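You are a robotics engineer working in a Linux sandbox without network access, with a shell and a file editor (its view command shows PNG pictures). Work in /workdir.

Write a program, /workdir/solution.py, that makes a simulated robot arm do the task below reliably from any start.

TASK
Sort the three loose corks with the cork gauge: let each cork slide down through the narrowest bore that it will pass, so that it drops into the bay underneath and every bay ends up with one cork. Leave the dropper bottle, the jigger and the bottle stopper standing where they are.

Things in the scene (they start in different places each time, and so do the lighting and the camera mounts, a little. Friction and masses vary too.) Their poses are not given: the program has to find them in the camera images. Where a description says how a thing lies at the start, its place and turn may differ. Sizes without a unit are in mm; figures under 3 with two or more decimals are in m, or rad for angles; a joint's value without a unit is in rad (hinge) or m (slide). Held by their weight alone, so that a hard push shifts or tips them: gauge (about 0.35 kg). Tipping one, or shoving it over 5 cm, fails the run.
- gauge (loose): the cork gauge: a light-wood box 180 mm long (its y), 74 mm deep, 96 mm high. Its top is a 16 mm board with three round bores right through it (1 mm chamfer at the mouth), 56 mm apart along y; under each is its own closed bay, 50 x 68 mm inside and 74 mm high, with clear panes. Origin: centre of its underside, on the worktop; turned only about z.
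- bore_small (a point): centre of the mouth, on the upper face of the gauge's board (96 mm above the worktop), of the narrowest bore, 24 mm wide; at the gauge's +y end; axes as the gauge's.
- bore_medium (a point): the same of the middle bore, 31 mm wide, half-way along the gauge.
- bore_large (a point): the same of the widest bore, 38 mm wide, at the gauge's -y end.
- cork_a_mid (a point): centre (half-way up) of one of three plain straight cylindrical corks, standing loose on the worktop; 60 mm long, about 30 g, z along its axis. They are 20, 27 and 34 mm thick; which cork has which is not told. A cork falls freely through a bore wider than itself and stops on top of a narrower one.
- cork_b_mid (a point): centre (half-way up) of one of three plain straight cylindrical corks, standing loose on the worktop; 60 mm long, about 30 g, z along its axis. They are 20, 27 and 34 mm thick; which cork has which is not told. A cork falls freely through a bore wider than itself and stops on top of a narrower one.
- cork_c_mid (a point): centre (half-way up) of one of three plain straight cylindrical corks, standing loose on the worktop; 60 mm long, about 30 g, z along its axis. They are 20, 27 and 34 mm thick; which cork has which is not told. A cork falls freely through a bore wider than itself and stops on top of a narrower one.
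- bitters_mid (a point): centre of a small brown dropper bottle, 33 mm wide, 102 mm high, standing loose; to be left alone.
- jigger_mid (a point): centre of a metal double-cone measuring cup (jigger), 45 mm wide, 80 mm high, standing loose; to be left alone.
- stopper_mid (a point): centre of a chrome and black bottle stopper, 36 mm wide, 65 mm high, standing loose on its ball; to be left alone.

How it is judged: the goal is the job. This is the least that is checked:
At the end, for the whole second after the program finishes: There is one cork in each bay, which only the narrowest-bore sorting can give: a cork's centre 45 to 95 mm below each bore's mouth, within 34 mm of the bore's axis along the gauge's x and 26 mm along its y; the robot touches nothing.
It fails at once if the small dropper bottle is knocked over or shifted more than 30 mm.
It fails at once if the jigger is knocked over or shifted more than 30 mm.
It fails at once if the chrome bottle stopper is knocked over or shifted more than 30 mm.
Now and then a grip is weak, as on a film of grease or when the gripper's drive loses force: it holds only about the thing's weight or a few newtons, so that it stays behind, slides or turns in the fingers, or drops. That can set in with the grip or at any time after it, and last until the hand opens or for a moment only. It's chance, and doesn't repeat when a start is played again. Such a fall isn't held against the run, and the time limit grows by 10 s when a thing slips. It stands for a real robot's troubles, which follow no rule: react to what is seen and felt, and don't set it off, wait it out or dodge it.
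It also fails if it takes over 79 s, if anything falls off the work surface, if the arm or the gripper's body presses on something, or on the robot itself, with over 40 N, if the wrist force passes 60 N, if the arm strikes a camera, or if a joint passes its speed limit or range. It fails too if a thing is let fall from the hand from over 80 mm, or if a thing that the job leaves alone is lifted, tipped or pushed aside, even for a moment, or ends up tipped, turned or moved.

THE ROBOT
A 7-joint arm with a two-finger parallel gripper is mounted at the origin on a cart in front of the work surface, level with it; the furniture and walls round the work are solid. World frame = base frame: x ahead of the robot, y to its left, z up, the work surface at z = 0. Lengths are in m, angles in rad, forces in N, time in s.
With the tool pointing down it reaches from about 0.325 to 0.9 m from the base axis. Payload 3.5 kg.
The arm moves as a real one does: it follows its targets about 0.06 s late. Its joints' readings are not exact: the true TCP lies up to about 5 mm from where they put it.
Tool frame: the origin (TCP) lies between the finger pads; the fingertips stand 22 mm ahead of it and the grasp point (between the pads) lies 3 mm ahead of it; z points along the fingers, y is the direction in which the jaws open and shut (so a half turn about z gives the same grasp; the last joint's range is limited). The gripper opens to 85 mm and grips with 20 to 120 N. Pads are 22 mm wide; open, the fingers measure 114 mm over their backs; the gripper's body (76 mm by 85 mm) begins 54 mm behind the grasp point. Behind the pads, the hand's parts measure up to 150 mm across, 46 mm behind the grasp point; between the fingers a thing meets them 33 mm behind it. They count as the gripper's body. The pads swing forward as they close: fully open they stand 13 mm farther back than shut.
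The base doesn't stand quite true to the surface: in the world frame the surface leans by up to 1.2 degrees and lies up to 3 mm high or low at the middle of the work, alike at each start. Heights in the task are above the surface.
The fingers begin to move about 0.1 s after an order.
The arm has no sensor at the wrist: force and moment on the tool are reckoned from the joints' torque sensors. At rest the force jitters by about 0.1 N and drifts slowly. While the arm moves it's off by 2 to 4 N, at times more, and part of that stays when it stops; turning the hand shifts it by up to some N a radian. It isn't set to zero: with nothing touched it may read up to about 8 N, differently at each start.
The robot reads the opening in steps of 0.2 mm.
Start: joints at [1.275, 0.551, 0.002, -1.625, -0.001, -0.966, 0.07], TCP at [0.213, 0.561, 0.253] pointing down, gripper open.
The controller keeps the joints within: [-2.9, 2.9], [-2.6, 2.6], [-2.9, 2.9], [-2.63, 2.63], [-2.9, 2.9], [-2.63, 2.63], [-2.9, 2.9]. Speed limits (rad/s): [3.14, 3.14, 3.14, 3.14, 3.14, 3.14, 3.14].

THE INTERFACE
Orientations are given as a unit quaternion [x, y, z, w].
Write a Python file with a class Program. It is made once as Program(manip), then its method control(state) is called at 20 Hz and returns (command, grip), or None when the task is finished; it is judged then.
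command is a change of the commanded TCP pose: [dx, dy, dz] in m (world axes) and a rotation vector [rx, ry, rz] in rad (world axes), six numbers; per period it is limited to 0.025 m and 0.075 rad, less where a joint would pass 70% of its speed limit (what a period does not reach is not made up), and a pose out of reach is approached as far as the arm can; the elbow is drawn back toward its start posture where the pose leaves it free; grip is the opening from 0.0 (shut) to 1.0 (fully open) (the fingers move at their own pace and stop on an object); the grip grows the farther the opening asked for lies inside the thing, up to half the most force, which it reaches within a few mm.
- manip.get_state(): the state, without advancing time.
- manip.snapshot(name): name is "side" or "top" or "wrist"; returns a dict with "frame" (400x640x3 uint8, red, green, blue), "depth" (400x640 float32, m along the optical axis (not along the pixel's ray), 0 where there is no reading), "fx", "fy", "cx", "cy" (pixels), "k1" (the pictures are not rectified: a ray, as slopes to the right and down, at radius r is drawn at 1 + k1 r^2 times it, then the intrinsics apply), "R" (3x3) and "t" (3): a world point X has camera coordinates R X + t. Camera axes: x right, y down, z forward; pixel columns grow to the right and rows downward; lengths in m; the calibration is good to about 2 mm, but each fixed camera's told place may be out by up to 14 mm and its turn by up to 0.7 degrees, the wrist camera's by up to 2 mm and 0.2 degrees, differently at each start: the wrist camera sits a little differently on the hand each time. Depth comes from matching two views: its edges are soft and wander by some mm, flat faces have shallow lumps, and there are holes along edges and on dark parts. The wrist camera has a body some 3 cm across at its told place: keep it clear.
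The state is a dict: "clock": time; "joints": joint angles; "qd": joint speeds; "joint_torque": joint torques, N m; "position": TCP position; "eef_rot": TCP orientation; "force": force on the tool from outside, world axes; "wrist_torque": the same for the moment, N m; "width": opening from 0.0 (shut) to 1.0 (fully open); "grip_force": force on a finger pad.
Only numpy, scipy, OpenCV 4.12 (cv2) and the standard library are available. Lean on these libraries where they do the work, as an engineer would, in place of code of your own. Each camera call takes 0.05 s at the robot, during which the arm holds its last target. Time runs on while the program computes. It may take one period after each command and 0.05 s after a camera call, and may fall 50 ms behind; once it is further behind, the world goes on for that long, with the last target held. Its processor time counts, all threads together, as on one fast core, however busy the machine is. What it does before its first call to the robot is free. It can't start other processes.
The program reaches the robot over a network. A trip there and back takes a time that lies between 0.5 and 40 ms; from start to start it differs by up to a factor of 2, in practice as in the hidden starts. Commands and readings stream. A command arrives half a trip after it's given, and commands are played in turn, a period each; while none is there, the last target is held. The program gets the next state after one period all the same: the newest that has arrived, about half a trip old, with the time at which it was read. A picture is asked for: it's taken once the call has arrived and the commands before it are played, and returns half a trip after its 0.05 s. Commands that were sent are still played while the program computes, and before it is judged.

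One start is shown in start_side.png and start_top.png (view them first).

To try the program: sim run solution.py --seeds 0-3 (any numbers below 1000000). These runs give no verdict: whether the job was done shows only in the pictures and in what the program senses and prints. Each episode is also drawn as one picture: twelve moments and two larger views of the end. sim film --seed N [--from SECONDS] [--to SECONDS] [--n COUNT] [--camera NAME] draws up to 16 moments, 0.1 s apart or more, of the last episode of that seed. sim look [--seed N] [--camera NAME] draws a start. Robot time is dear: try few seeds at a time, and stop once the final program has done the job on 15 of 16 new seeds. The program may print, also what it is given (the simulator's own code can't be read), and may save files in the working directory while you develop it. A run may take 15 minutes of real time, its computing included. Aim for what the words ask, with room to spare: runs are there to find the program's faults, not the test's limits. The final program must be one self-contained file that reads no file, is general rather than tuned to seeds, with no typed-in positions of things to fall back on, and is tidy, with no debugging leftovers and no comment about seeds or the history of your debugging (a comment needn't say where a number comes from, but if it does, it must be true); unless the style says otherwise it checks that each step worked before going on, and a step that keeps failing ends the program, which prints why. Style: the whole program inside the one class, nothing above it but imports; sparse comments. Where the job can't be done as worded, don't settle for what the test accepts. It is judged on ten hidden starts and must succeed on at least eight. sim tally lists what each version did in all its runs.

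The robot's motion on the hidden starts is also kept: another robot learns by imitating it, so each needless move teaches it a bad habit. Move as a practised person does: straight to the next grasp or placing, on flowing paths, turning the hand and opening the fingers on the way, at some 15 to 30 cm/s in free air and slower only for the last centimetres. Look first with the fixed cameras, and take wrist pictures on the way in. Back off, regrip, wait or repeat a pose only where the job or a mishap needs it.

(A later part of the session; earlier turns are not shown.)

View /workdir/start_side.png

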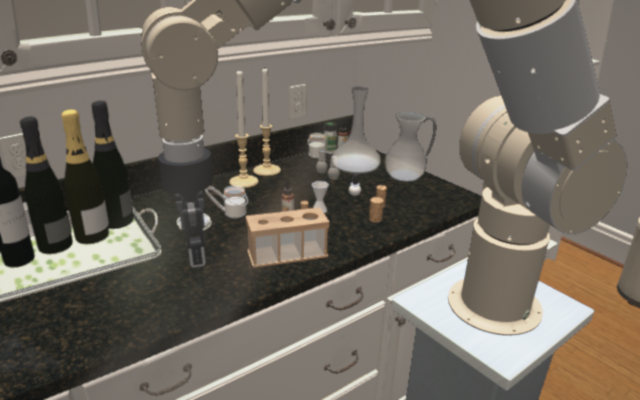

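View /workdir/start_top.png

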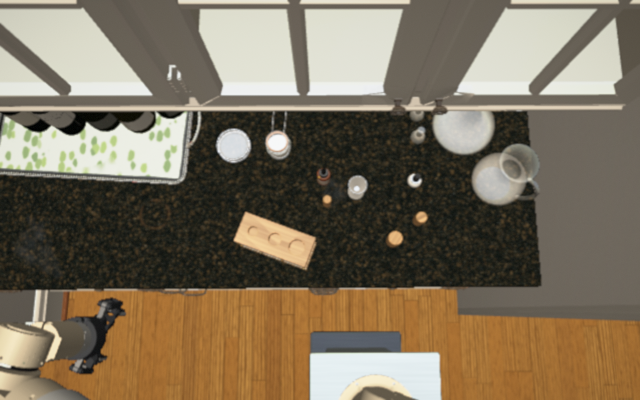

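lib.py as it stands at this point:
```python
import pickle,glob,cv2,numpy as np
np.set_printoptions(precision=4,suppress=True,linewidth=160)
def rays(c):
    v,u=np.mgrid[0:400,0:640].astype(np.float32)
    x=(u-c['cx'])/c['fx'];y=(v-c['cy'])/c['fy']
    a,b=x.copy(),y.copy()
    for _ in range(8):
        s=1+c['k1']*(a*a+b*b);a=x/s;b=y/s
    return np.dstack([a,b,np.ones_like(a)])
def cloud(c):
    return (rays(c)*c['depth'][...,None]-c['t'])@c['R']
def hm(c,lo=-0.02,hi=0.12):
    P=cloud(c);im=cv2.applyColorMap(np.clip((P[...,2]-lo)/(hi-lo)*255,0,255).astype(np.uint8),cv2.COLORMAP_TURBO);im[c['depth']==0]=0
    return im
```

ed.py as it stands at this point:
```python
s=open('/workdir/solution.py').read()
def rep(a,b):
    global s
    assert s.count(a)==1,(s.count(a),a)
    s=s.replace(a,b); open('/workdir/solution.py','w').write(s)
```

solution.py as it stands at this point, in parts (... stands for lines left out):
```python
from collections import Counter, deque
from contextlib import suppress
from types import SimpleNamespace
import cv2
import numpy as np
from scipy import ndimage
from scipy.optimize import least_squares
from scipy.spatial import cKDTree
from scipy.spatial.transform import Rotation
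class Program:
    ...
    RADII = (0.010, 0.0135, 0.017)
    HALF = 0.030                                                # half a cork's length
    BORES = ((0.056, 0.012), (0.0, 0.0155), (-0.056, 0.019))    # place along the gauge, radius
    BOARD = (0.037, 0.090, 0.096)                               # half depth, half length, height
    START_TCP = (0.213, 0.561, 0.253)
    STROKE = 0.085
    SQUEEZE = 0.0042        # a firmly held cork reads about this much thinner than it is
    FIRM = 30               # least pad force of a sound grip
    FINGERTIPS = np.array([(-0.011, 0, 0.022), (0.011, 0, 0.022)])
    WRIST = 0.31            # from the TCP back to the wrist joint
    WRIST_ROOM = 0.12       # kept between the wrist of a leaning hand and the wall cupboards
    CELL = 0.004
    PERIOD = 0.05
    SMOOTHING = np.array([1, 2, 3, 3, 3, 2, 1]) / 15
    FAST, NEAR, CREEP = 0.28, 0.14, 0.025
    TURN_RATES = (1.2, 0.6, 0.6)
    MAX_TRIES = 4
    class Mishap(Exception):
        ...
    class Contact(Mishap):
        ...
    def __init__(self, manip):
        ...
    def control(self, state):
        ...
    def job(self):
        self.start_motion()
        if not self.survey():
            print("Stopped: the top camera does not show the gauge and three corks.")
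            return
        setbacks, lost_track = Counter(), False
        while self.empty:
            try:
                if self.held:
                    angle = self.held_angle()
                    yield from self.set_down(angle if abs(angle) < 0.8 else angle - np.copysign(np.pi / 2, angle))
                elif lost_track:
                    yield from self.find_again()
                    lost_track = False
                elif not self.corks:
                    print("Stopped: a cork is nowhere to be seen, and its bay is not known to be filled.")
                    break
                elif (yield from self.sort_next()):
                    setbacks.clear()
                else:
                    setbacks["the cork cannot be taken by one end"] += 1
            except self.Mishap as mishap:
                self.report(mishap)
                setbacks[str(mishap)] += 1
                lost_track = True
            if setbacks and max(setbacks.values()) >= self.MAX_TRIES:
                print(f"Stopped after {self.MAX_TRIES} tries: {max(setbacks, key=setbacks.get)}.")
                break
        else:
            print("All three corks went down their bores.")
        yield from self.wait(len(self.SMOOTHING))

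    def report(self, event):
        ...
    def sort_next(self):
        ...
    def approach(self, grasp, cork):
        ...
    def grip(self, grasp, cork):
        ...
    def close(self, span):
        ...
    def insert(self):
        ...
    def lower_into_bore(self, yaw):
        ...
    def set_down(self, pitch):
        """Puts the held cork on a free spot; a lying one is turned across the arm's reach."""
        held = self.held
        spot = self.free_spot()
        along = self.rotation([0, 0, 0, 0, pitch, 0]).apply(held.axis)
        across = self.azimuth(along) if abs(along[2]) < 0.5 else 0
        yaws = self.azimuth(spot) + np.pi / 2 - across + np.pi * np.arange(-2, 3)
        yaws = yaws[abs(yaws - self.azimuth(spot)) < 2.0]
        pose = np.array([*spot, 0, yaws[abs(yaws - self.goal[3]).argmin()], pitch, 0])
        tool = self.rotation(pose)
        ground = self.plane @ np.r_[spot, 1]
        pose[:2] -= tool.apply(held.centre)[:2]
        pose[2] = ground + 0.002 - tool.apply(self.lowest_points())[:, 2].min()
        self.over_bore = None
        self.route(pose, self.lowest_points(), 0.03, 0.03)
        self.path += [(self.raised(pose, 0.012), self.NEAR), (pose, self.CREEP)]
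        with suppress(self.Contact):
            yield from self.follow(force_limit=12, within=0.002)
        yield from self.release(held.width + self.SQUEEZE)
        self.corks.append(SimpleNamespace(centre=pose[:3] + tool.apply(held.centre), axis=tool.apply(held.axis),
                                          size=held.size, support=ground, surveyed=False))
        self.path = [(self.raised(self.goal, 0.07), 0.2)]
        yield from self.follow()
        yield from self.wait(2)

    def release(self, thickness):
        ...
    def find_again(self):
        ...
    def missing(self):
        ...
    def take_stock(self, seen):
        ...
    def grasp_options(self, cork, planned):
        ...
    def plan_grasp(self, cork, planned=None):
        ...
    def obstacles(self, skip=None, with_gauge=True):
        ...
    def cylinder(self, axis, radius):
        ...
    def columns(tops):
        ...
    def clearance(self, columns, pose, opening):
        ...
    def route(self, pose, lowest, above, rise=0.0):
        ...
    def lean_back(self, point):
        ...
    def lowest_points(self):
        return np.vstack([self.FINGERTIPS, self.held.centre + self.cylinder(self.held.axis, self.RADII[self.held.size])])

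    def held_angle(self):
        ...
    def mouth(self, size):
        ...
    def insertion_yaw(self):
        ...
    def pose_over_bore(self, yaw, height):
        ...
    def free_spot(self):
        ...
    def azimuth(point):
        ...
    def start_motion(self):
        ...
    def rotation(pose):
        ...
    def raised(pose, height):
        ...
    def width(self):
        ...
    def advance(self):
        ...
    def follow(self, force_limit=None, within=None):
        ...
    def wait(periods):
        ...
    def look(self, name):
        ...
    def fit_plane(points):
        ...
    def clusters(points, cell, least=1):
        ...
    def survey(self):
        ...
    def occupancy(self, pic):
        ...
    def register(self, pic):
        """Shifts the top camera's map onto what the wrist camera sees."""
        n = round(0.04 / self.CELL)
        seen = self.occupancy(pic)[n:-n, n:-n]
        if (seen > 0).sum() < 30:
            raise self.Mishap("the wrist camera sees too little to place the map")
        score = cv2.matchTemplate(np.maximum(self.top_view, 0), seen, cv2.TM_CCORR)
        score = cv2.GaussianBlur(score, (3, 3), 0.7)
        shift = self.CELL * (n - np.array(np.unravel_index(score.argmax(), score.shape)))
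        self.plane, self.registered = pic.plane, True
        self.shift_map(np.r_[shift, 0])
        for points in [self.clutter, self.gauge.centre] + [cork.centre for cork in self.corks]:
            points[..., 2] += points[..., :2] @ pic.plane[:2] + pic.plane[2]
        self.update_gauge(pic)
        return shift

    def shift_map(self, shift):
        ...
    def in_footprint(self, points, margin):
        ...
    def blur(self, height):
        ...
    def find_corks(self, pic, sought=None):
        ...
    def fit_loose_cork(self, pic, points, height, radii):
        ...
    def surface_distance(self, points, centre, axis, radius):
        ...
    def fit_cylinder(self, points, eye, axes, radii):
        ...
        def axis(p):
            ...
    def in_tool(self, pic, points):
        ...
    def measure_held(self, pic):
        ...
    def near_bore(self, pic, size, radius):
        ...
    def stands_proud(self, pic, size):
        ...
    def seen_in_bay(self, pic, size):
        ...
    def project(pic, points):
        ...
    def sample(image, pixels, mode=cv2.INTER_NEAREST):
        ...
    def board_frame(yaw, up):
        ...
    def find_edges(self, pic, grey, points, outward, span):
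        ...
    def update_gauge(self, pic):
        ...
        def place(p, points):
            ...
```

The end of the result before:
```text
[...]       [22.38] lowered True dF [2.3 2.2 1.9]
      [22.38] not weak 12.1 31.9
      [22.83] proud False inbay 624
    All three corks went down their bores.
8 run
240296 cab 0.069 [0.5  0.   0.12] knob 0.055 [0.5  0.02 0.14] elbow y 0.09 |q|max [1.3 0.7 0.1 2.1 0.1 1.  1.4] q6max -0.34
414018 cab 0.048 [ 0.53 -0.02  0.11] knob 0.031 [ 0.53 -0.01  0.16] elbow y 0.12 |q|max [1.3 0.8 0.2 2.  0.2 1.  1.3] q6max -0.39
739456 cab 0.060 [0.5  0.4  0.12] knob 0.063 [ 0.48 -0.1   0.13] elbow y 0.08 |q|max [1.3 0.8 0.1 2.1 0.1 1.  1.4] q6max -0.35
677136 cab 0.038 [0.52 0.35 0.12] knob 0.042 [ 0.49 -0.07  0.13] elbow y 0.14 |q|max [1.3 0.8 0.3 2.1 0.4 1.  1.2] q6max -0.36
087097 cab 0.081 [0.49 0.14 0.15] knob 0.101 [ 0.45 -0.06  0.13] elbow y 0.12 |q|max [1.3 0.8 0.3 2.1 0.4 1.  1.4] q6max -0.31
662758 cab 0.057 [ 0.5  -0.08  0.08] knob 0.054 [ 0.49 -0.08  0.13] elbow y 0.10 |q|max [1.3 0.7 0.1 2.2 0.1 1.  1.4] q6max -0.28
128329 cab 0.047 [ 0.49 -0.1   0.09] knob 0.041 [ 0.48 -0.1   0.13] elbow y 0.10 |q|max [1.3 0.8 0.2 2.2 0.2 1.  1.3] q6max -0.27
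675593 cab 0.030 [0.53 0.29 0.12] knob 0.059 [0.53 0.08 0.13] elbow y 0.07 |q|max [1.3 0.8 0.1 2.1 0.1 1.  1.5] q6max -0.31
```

```bash
cd /workdir; sim film --seed 30 --from 17.6 --to 19.1 --n 12 --camera wrist; cat > v8.py <<'E'
from lib import *
log=pickle.load(open('data/r240296.pkl','rb'))
t=np.array([l[0]['clock'] for l in log]);P=np.array([l[0]['position'] for l in log]);v=np.linalg.norm(np.diff(P,axis=0),axis=1)/np.diff(t)
im=np.full((700,1400,3),255,np.uint8)
cv2.polylines(im,[np.c_[t[1:]*68,330-v*1000].astype(np.int32)],False,(200,0,0),2)
for k in(0,.1,.2,.3):cv2.line(im,(0,int(330-k*1000)),(1400,int(330-k*1000)),(180,180,180))
cv2.polylines(im,[np.c_[1100-P[:,1]*1800,720-P[:,2]*1400].astype(np.int32)],False,(0,0,200),1)
cv2.imwrite('w.png',im)
E
python3 v8.py
```

View /workdir/w.png

```text
picture: /workdir/pics/part_1_30.png
```

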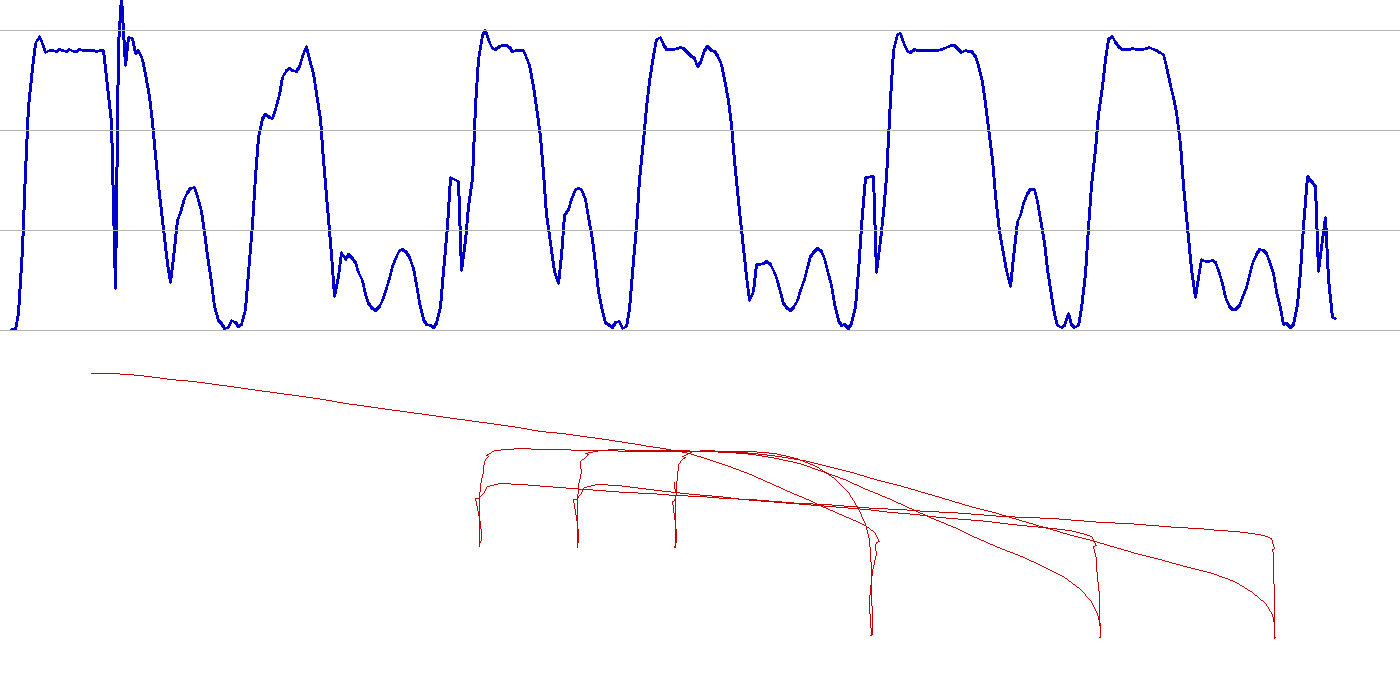

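View /workdir/pics/part_1_30.png

```bash
cd /workdir; python3 - <<'E'
from ed import rep
rep("""        return np.vstack([self.FINGERTIPS, self.held.centre + self.cylinder(self.held.axis, self.RADII[self.held.size])])""","""        held = self.held
        return np.vstack([self.FINGERTIPS, held.centre + self.cylinder(held.axis, self.RADII[held.size])])""")
E
sed -n '312,650p' solution.py
```

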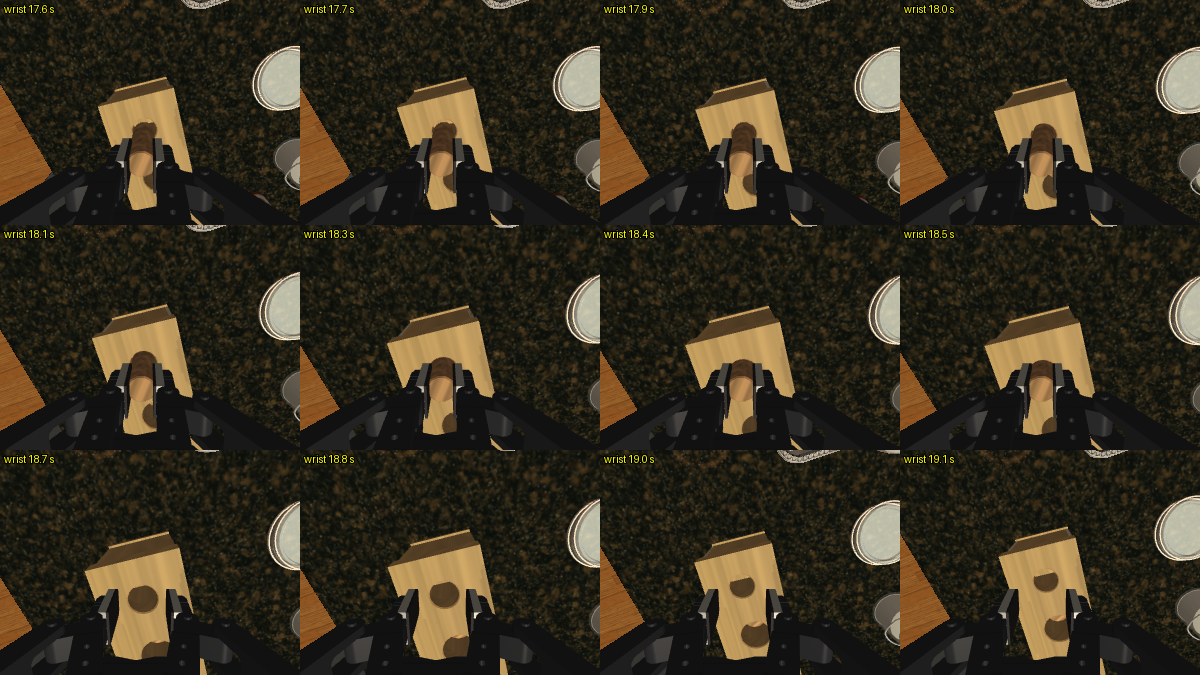

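```text
            if abs(np.cos(yaw - azimuth)) < 0.5 or lean < 0.8:
                yield axis, yaw, -lean / 2, thickness, True, 0.0
            for half_turn in (0, np.pi):
                yield axis, yaw + half_turn, 0.0, thickness, lean < 0.8, 0.5 if lean < 0.8 else 8.0
            if lying:
                for pitch in (-0.4, 0.4):
                    yield axis, yaw, pitch, thickness, False, 9.0
                for pitch in (0.0, -0.5, 0.5):
                    yield axis, yaw + np.pi / 2, pitch, 2 * self.HALF, False, 10 + abs(pitch)

    def plan_grasp(self, cork, planned=None):
        """The cheapest grasp with room round it; a planned turn of the hand is kept while it has room."""
        options = list(self.grasp_options(cork, planned))
        on_gauge = cork.support > self.gauge.centre[2] - 0.02
        tops = self.obstacles(skip=cork, with_gauge=not on_gauge)
        reach = 0.4 if any(option[2] for option in options) else 0.13
        columns = self.columns(tops[np.linalg.norm(tops[:, :2] - cork.centre[:2], axis=1) < reach])
        azimuth = self.azimuth(cork.centre)
        best = None
        for axis, yaw, pitch, span, direct, cost in options:
            turn = (yaw - azimuth + np.pi) % (2 * np.pi) - np.pi
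            pose = np.array([0, 0, 0, azimuth + turn, pitch, 0])
            if direct and not pitch:
                pose[4:] = -self.lean_back(cork.centre) * np.array([np.cos(yaw), np.sin(yaw)])
            tool = self.rotation(pose).as_matrix()
            pose[:3] = cork.centre - (0.020 * axis if direct else 0) - 0.010 * tool[:, 2]
            pose[2] = max(pose[2], cork.support + 0.003 - (self.FINGERTIPS @ tool[2]).min())
            cost += 0.4 * abs(pose[3] - self.goal[3]) + np.linalg.norm(pose[:2] - self.goal[:2]) - 20 * on_gauge
            cost += 2 * max(abs(turn) - 1.6, 0) + 100 * (abs(turn) > (2.1 if pitch else 2.5))
            if pitch:
                # Leaning to the right swings the elbow a long way out, towards the side wall.
                wrist = pose[:3] - self.WRIST * tool[:, 2]
                cost += 100 * (self.azimuth(wrist) < min(-0.15, azimuth - 0.15))
                cost += 100 * (wrist[0] > self.overhead_edge - self.WRIST_ROOM)
            if best and cost > best.cost:
                continue
            for opening in (span + 0.018, span + 0.010):
                clearance = self.clearance(columns, pose, opening)
                if clearance > 0.004:
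                    break
            cost += 120 * max(0.02 - clearance, 0) + 50 * (clearance < 0.001)
            if best is None or cost < best.cost:
                best = SimpleNamespace(pose=pose, axis=axis, span=span, opening=opening, direct=direct,
                                       clearance=clearance, cost=cost)
        if planned and best.clearance < 0.001:
            return self.plan_grasp(cork)
        return best

    def obstacles(self, skip=None, with_gauge=True):
        """Points on the upper sides of everything that stands on the worktop."""
        a, b, _ = self.BOARD
        x, y = np.meshgrid(np.linspace(-a, a, 9), np.linspace(-b, b, 21))
        parts = [self.clutter]
        if with_gauge:
            parts.append(self.gauge.centre + np.c_[x.ravel(), y.ravel()] @ self.gauge.frame[:, :2].T)
        for cork in self.corks:
            if cork is not skip:
                parts.append(cork.centre + self.cylinder(cork.axis, self.RADII[cork.size]))
        return np.vstack(parts)

    def cylinder(self, axis, radius):
        across = np.linalg.svd(axis[None])[2][1:]
        turn = np.linspace(0, 2 * np.pi, 10, endpoint=False)
        ring = radius * np.c_[np.cos(turn), np.sin(turn)] @ across
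        return np.vstack([ring + k * self.HALF * axis for k in np.linspace(-1, 1, 5)])

    @staticmethod
    def columns(tops):
        points = np.vstack([tops - (0, 0, drop) for drop in np.arange(0, 0.1, 0.02)])
        return points[points[:, 2] > 0]

    def clearance(self, columns, pose, opening):
        tool = self.rotation(pose).as_matrix()
        local = (columns - pose[:3]) @ tool
        boxes = ((0, 0.012, opening / 2 + 0.015, 0.022),    # middle and half size in x, half size in y, front
                 (0, 0.019, opening / 2 + 0.024, -0.014),
                 (0, 0.020, 0.062 + 0.15 * opening, -0.032),
                 (0, 0.038, 0.043, -0.050),
                 (0.07, 0.018, 0.022, -0.100),
                 (0, 0.090, 0.090, -0.250))
        wrist = pose[:3] - self.WRIST * tool[:, 2] - self.top_shift
        gaps = [self.overhead.query([wrist, wrist + (0, 0, 0.08)])[0].min() - 0.05]
        for middle, half_x, half_y, front in boxes if len(local) else ():
            out = np.array([abs(local[:, 0] - middle) - half_x, abs(local[:, 1]) - half_y, local[:, 2] - front])
            gaps.append((np.linalg.norm(np.maximum(out, 0), axis=0) + np.minimum(out.max(0), 0)).min())
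        return min(gaps)

    def route(self, pose, lowest, above, rise=0.0):
        """Sets a path that arches over everything on the way and ends straight above the pose."""
        start = self.goal
        share = np.linspace(0, 1, 21)
        line = start + share[:, None] * (pose - start)
        leaning = abs(line[[0, -1], 4]) > 0.2
        if leaning.any() and abs(pose[3] - start[3]) > 0.8:
            # Turning a leaning hand far would throw the elbow about, so it is turned while upright.
            upright = (0.3 if leaning[0] else 0.01, 0.7 if leaning[1] else 0.99)
            line[:, 3] = np.interp(share, upright, (start[3], pose[3]))
            line[:, 4] = np.interp(share, (0, *upright, 1), (start[4], 0, 0, pose[4]))

        hang = -min(self.rotation(sample).apply(lowest)[:, 2].min() for sample in line[::5])
        slope = 1.0 if leaning.any() else 1.8
        margin = 0.03 if self.held else 0.022       # a held cork may slide down unnoticed
        tops = self.obstacles()
        gap = np.hypot(line[:, :1] - tops[:, 0], line[:, 1:2] - tops[:, 1])
        least = (tops[:, 2] - slope * np.maximum(gap - 0.042, 0)).max(1) + margin + hang
        least[0] = max(least[0], start[2] + rise)
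        least[-1] = max(least[-1], pose[2] + above)
        hull = [0]
        while (k := hull[-1]) < len(line) - 1:
            hull.append(k + 1 + np.argmax((least[k + 1:] - least[k]) / (share[k + 1:] - share[k])))
        line[:, 2] = np.interp(share, share[hull], least[hull])
        speeds = np.minimum(0.16 + 2.5 * np.linalg.norm(line[:, :3] - line[-1, :3], axis=1), self.FAST)
        speeds[0] = 0.2
        self.path = list(zip(line, speeds))

    def lean_back(self, point):
        """The slight lean that keeps the wrist housing off the wall cupboards at a far point."""
        room = np.interp(self.azimuth(point), (-0.2, 0.3), (0.11, 0.085))
        return np.clip((point[0] + room - self.overhead_edge) / self.WRIST, 0, 0.07)

    def lowest_points(self):
        held = self.held
        return np.vstack([self.FINGERTIPS, held.centre + self.cylinder(held.axis, self.RADII[held.size])])

    def held_angle(self):
        return np.arctan2(self.held.axis[0], self.held.axis[2])

    def mouth(self, size):
        return self.gauge.centre + self.BORES[size][0] * self.gauge.frame[:, 1]

    def insertion_yaw(self):
        """Keeps the hand's turn, except that a leaning hand has its wrist to the left, clear of the cupboards."""
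        azimuth = self.azimuth(self.mouth(self.held.size))
        turn = self.goal[3] - azimuth
        if abs(self.held_angle()) < 0.2:
            return azimuth + np.clip(turn, -2.0, 2.0)
        return azimuth + np.copysign(np.pi / 2, self.held_angle())

    def pose_over_bore(self, yaw, height):
        """The pose that has the held cork on the bore's axis, its tip this high above the mouth."""
        mouth = self.mouth(self.held.size)
        up = self.gauge.frame[:, 2] - (self.lean_back(mouth) if abs(self.held_angle()) < 0.2 else 0, 0, 0)
        tool = self.rotation([0, 0, 0, yaw, self.held_angle(), 0])
        tool = Rotation.from_rotvec(np.cross(tool.apply(self.held.axis), -up)) * tool
        angles = (tool * Rotation.from_euler("x", np.pi)).as_euler("ZYX")
        angles[0] += 2 * np.pi * round((yaw - angles[0]) / (2 * np.pi))
        return np.r_[mouth + (height + self.HALF) * up - tool.apply(self.held.centre), angles]

    def free_spot(self):
        """A roomy spot nearby where a cork lying across the arm's reach can be taken by one end."""
        x, y = np.mgrid[self.front_edge + 0.09:self.overhead_edge - self.WRIST_ROOM:0.025, -0.1:0.5:0.025]
        spots = np.c_[x.ravel(), y.ravel()][np.hypot(x, y).ravel() > 0.43]
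        room = cKDTree(self.obstacles()[:, :2]).query(spots)[0]
        spots = spots[np.argsort(0.1 * np.linalg.norm(spots - self.goal[:2], axis=1) - np.minimum(room, 0.13))]
        for spot in spots[:12]:
            ground = self.plane @ np.r_[spot, 1]
            grasp = self.plan_grasp(SimpleNamespace(
                centre=np.r_[spot, ground + self.RADII[self.held.size]], size=self.held.size, support=ground,
                axis=np.array([-spot[1], spot[0], 0]) / np.hypot(*spot)))
            if grasp.direct and grasp.clearance > 0.015:
                return spot
        return spots[0]

    @staticmethod
    def azimuth(point):
        return np.arctan2(point[1], point[0])

    # ---- motion

    def start_motion(self):
        ahead = Rotation.from_quat(self.state["eef_rot"]).apply([1, 0, 0])
        self.home = np.r_[self.START_TCP, self.azimuth(ahead), 0, 0]
        self.goal = self.home.copy()
        self.trail = deque([self.goal] * len(self.SMOOTHING), len(self.SMOOTHING))
        self.sent = self.goal.copy()
        self.resting = 0

    @staticmethod
    def rotation(pose):
        return Rotation.from_euler("ZYX", [pose[3], pose[4], pose[5] + np.pi])

    @staticmethod
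    def raised(pose, height):
        return pose + (0, 0, height, 0, 0, 0)

    def width(self):
        return self.state["width"] * self.STROKE

    def advance(self):
        """Moves the goal along the path for one period and returns the smoothed step."""
        left = self.PERIOD
        while self.path and left > 0:
            pose, speed = self.path[0]
            step = pose - self.goal
            duration = max(np.linalg.norm(step[:3]) / speed, np.linalg.norm(step[3:] / self.TURN_RATES))
            if duration <= left:
                self.path.pop(0)
            self.goal = pose.copy() if duration <= left else self.goal + step * left / duration
            left -= duration
        self.trail.append(self.goal)
        target = self.SMOOTHING @ np.array(self.trail)
        self.resting = self.resting + 1 if np.allclose(target, self.sent, rtol=0, atol=1e-6) else 0
        origin, facing, gain = self.sent[:3], self.rotation(self.sent), 1.0
        if self.resting > 2:
            # At rest, make up whatever the controller has cut from earlier steps.
            origin, facing, gain = self.state["position"], Rotation.from_quat(self.state["eef_rot"]), 0.2
        self.sent = target
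        return gain * np.r_[target[:3] - origin, (self.rotation(target) * facing.inv()).as_rotvec()]

    def follow(self, force_limit=None, within=None):
        """Runs until the path is used up or, given a tolerance, until the hand is at its end."""
        forces = deque([self.state["force"][2]], 8)
        late = 0
        while self.path or (within and np.linalg.norm(self.state["position"] - self.goal[:3]) > within):
            yield
            if self.held and self.width() < self.held.width - 0.004:
                self.path, self.held = [], None
                raise self.Mishap("the cork slipped out of the fingers")
            if force_limit and self.state["force"][2] - np.median(forces) > force_limit:
                self.path, self.goal = [], self.sent.copy()
                self.goal[2] = self.state["position"][2] + 0.003
                self.trail.extend([self.goal] * len(self.trail))
                raise self.Contact("the hand met something on the way down")
            forces.append(self.state["force"][2])
            late = 0 if self.path else late + 1
            if late > 40:
                raise self.Mishap("the arm does not reach its pose")

    @staticmethod
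    def wait(periods):
        for _ in range(periods):
            yield

    # ---- seeing

    def look(self, name):
        pic = SimpleNamespace(**self.manip.snapshot(name), name=name)
        step = 2 if name == "wrist" else 1
        if name not in self.rays:
            v, u = np.mgrid[0:400:step, 0:640:step].astype(np.float32)
            matrix = np.array([[pic.fx, 0, pic.cx], [0, pic.fy, pic.cy], [0, 0, 1]])
            slopes = cv2.undistortPoints(np.dstack([u, v]).reshape(-1, 1, 2), matrix, np.array([pic.k1, 0, 0, 0]))
            self.rays[name] = np.dstack([slopes.reshape(*u.shape, 2), np.ones_like(u)])
        depth = pic.depth[::step, ::step]
        valid = depth > 0
        if name == "top":
            # Drop the readings smeared between the wall cupboards and the worktop.
            window = np.ones((5, 5), np.uint8)
            valid &= cv2.dilate(depth, window) - cv2.erode(np.where(valid, depth, 9), window) < 0.15
        pic.eye = -pic.R.T @ pic.t
        pic.points = (self.rays[name] * depth[..., None])[valid] @ pic.R + pic.eye
        hsv = cv2.cvtColor(pic.frame[::step, ::step], cv2.COLOR_RGB2HSV)
        pic.woody = cv2.inRange(hsv, (6, 75, 70), (28, 230, 255))[valid] > 0
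        pic.chroma = cv2.subtract(pic.frame[::step, ::step, 0], pic.frame[::step, ::step, 2])[valid]
        pic.overexposed = (hsv[..., 2][valid] > 238) & (name == "wrist")
        pic.plane = self.fit_plane(pic.points[::13])
        pic.height = pic.points[:, 2] - pic.points[:, :2] @ pic.plane[:2] - pic.plane[2]
        if name == "top" and self.registered:
            pic.points = np.c_[pic.points[:, :2] + self.top_shift[:2], pic.height]
            pic.points[:, 2] += pic.points[:, :2] @ self.plane[:2] + self.plane[2]
        return pic

    @staticmethod
    def fit_plane(points):
        points = points[(abs(points[:, 2]) < 0.04) & (points[:, 0] > 0.25)]
        if len(points) < 50:
            return np.zeros(3)
        design = np.c_[points[:, :2], np.ones(len(points))]
        plane = np.array([0, 0, np.median(points[:, 2])])
        for band in (0.015, 0.008, 0.004, 0.003):
            near = abs(design @ plane - points[:, 2]) < band
            plane = np.linalg.lstsq(design[near], points[near, 2], rcond=None)[0]
        return plane

    @staticmethod
    def clusters(points, cell, least=1):
        """Index arrays of the groups of points that hang together."""
        if len(points) == 0:
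            return []
        cells = tuple(((points - points.min(0)) / cell).astype(int).T)
        counts = np.zeros(np.max(cells, 1) + 1, int)
        np.add.at(counts, cells, 1)
        labels = ndimage.label(counts >= least, np.ones((3,) * counts.ndim))[0][cells]
        return [np.flatnonzero(labels == k) for k in np.flatnonzero(np.bincount(labels) >= 20) if k]

    def survey(self):
        """Maps the worktop from the top camera and notes where the wrist camera sits on the hand."""
        wrist = self.look("wrist")
        tool = Rotation.from_quat(self.state["eef_rot"]).as_matrix()
        self.mount = (wrist.R @ tool, (wrist.eye - self.state["position"]) @ tool)
        pic = self.look("top")
        self.plane = np.zeros(3)
        pic.points[:, 2] = pic.height
        x, y, height = pic.points.T
        self.front_edge = np.percentile(x[(abs(height) < 0.005) & (x > 0.25)], 0.5)
        work = (x > self.front_edge) & (np.hypot(x, y) < 0.9)
        overhead = pic.points[work & (height > 0.4) & (height < 0.7) & (x > self.front_edge + 0.15)][::5]
        self.overhead = cKDTree(np.vstack([overhead, (1, 0, 1)]))
        self.overhead_edge = np.percentile(self.overhead.data[:, 0], 15)

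        a, b, h = self.BOARD
        self.gauge = None
        level = pic.points[work & (abs(height - h) < 0.01)]
        for group in self.clusters(level[:, :2], 0.005):
            centre, sides, angle = cv2.minAreaRect(level[group, :2].astype(np.float32))
            if abs(max(sides) - 2 * b) < 0.02 and abs(min(sides) - 2 * a) < 0.02:
                frame = self.board_frame(np.radians(angle + (90 if sides[0] > sides[1] else 0)), np.array([0, 0, 1]))
                along = (level[group, :2] - centre) @ frame[:2, 1]
                wood = [(abs(along - place) < 0.02).sum() for place, _ in self.BORES]
                frame[:, :2] *= 1 if wood[0] > wood[2] else -1
                self.gauge = SimpleNamespace(centre=np.r_[centre, h], frame=frame, surveyed=True)
        if self.gauge is None:
            return False

        self.clutter = np.zeros((0, 3))
        self.corks = [cork for cork in self.find_corks(pic) if cork.axis[2] == -1][:3]
        if len(self.corks) != 3:
            return False
        for size, cork in enumerate(sorted(self.corks, key=lambda cork: cork.radius)):
            cork.size, cork.surveyed = size, True
        standing = pic.points[work & (height > 0.018) & (height < 0.3)]
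        self.top_view = self.occupancy(pic)
        other = ~self.in_footprint(standing, self.blur(standing[:, 2]))
        skirt = 0.008 + 0.3 * np.maximum(2 * self.HALF - standing[:, 2], 0)
        for cork in self.corks:
            other &= np.linalg.norm(standing[:, :2] - cork.centre[:2], axis=1) > self.RADII[cork.size] + skirt
        standing = standing[other]
        standing = standing[np.argsort(-standing[:, 2])]
        standing = standing[np.unique(np.round(standing[:, :2] / 0.005) @ (1000, 1), return_index=True)[1]]
        gap, nearest = cKDTree(standing[:, :2]).query(standing[:, :2], 9)
        standing[:, 2] = np.where(gap < 0.008, standing[nearest, 2], 0).max(1) + 0.006
        self.clutter = standing[(gap < 0.008).sum(1) > 2]
        return True

    def occupancy(self, pic):
        """A plan of the worktop: 1 where something stands, -1 where it is bare, 0 where it is not seen."""
        cells = np.floor((pic.points[:, :2] - (0.2, -0.5)) / self.CELL).astype(int)
        plan = np.zeros((175, 300), np.float32)
        inside = ((cells >= 0) & (cells < plan.shape)).all(1)
```

```bash
cd /workdir; python3 - <<'E'
from ed import rep
rep("        if not self.survey():","        if not any(self.survey() for _ in range(self.MAX_TRIES)):")
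rep("(seen > 0).sum() < 30","(seen > 0).sum() < 15")
rep("""        boxes = ((0, 0.012, opening / 2 + 0.015, 0.022),    # middle and half size in x, half size in y, front
""","""        # Pads, fingers, knuckles, body, camera, wrist: middle and half size in x, half size in y, front.
        boxes = ((0, 0.012, opening / 2 + 0.015, 0.022),
""")
E
sim run solution.py --seeds 100-115 > f.txt; grep -v printed f.txt | sed 's/(forces smoothed.*limit)//'
```

```text
seed 100: ran (22.93 s, 0.07 s of it while the program computed)
  peaks : {'wrist_N': 6.38, 'joint_speed': 0.21}
    All three corks went down their bores.
seed 101: ran (21.21 s, 0.07 s of it while the program computed)
  peaks : {'wrist_N': 6.23, 'joint_speed': 0.22}
    All three corks went down their bores.
seed 102: ran (23.73 s, 0.08 s of it while the program computed)
  peaks : {'wrist_N': 6.58, 'joint_speed': 0.22}
    4.0 s: the cork slipped out of the fingers
    All three corks went down their bores.
seed 103: ran (20.43 s, 0.06 s of it while the program computed)
  peaks : {'wrist_N': 6.24, 'joint_speed': 0.22}
    All three corks went down their bores.
seed 104: ran (21.95 s, 0.05 s of it while the program computed)
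  peaks : {'wrist_N': 6.01, 'joint_speed': 0.23}
    All three corks went down their bores.
seed 105: ran (22.52 s, 0.05 s of it while the program computed)
  peaks : {'wrist_N': 16.28, 'joint_speed': 0.22}
    11.7 s: the cork met the rim, aiming again
    All three corks went down their bores.
seed 106: ran (20.59 s)
  peaks : {'wrist_N': 6.32, 'joint_speed': 0.25}
    All three corks went down their bores.
seed 107: ran (20.62 s, 0.05 s of it while the program computed)
  peaks : {'wrist_N': 6.28, 'joint_speed': 0.24}
    All three corks went down their bores.
seed 108: ran (21.22 s, 0.05 s of it while the program computed)
  peaks : {'wrist_N': 6.12, 'joint_speed': 0.24}
    All three corks went down their bores.
seed 109: ran (24.63 s, 0.05 s of it while the program computed)
  peaks : {'wrist_N': 6.04, 'joint_speed': 0.27}
    17.0 s: the cork slipped out of the fingers
    All three corks went down their bores.
seed 110: ran (21.81 s)
  peaks : {'wrist_N': 6.16, 'joint_speed': 0.21}
    All three corks went down their bores.
seed 111: ran (23.87 s, 0.06 s of it while the program computed)
  peaks : {'wrist_N': 6.66, 'joint_speed': 0.26}
    4.5 s: the cork slipped out of the fingers
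    All three corks went down their bores.
seed 112: ran (22.71 s)
  peaks : {'wrist_N': 5.9, 'joint_speed': 0.21}
    All three corks went down their bores.
seed 113: ran (21.46 s)
  peaks : {'wrist_N': 6.31, 'joint_speed': 0.23}
    All three corks went down their bores.
seed 114: ran (21.33 s)
  peaks : {'wrist_N': 6.79, 'joint_speed': 0.23}
    All three corks went down their bores.
seed 115: ran (22.52 s)
  peaks : {'wrist_N': 13.63, 'joint_speed': 0.22}
    5.8 s: the cork met the rim, aiming again
    All three corks went down their bores.
seed 100 drawn, picture: /workdir/pics/film_78_100.png
seed 101 drawn, picture: /workdir/pics/film_78_101.png
seed 102 drawn, picture: /workdir/pics/film_78_102.png
seed 103 drawn, picture: /workdir/pics/film_78_103.png
seed 104 drawn, picture: /workdir/pics/film_78_104.png
seed 105 drawn, picture: /workdir/pics/film_78_105.png
seed 106 drawn, picture: /workdir/pics/film_78_106.png
seed 107 drawn, picture: /workdir/pics/film_78_107.png
seed 108 drawn, picture: /workdir/pics/film_78_108.png
seed 109 drawn, picture: /workdir/pics/film_78_109.png
seed 110 drawn, picture: /workdir/pics/film_78_110.png
seed 111 drawn, picture: /workdir/pics/film_78_111.png
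seed 112 drawn, picture: /workdir/pics/film_78_112.png
seed 113 drawn, picture: /workdir/pics/film_78_113.png
seed 114 drawn, picture: /workdir/pics/film_78_114.png
seed 115 drawn, picture: /workdir/pics/film_78_115.png
16 run
```

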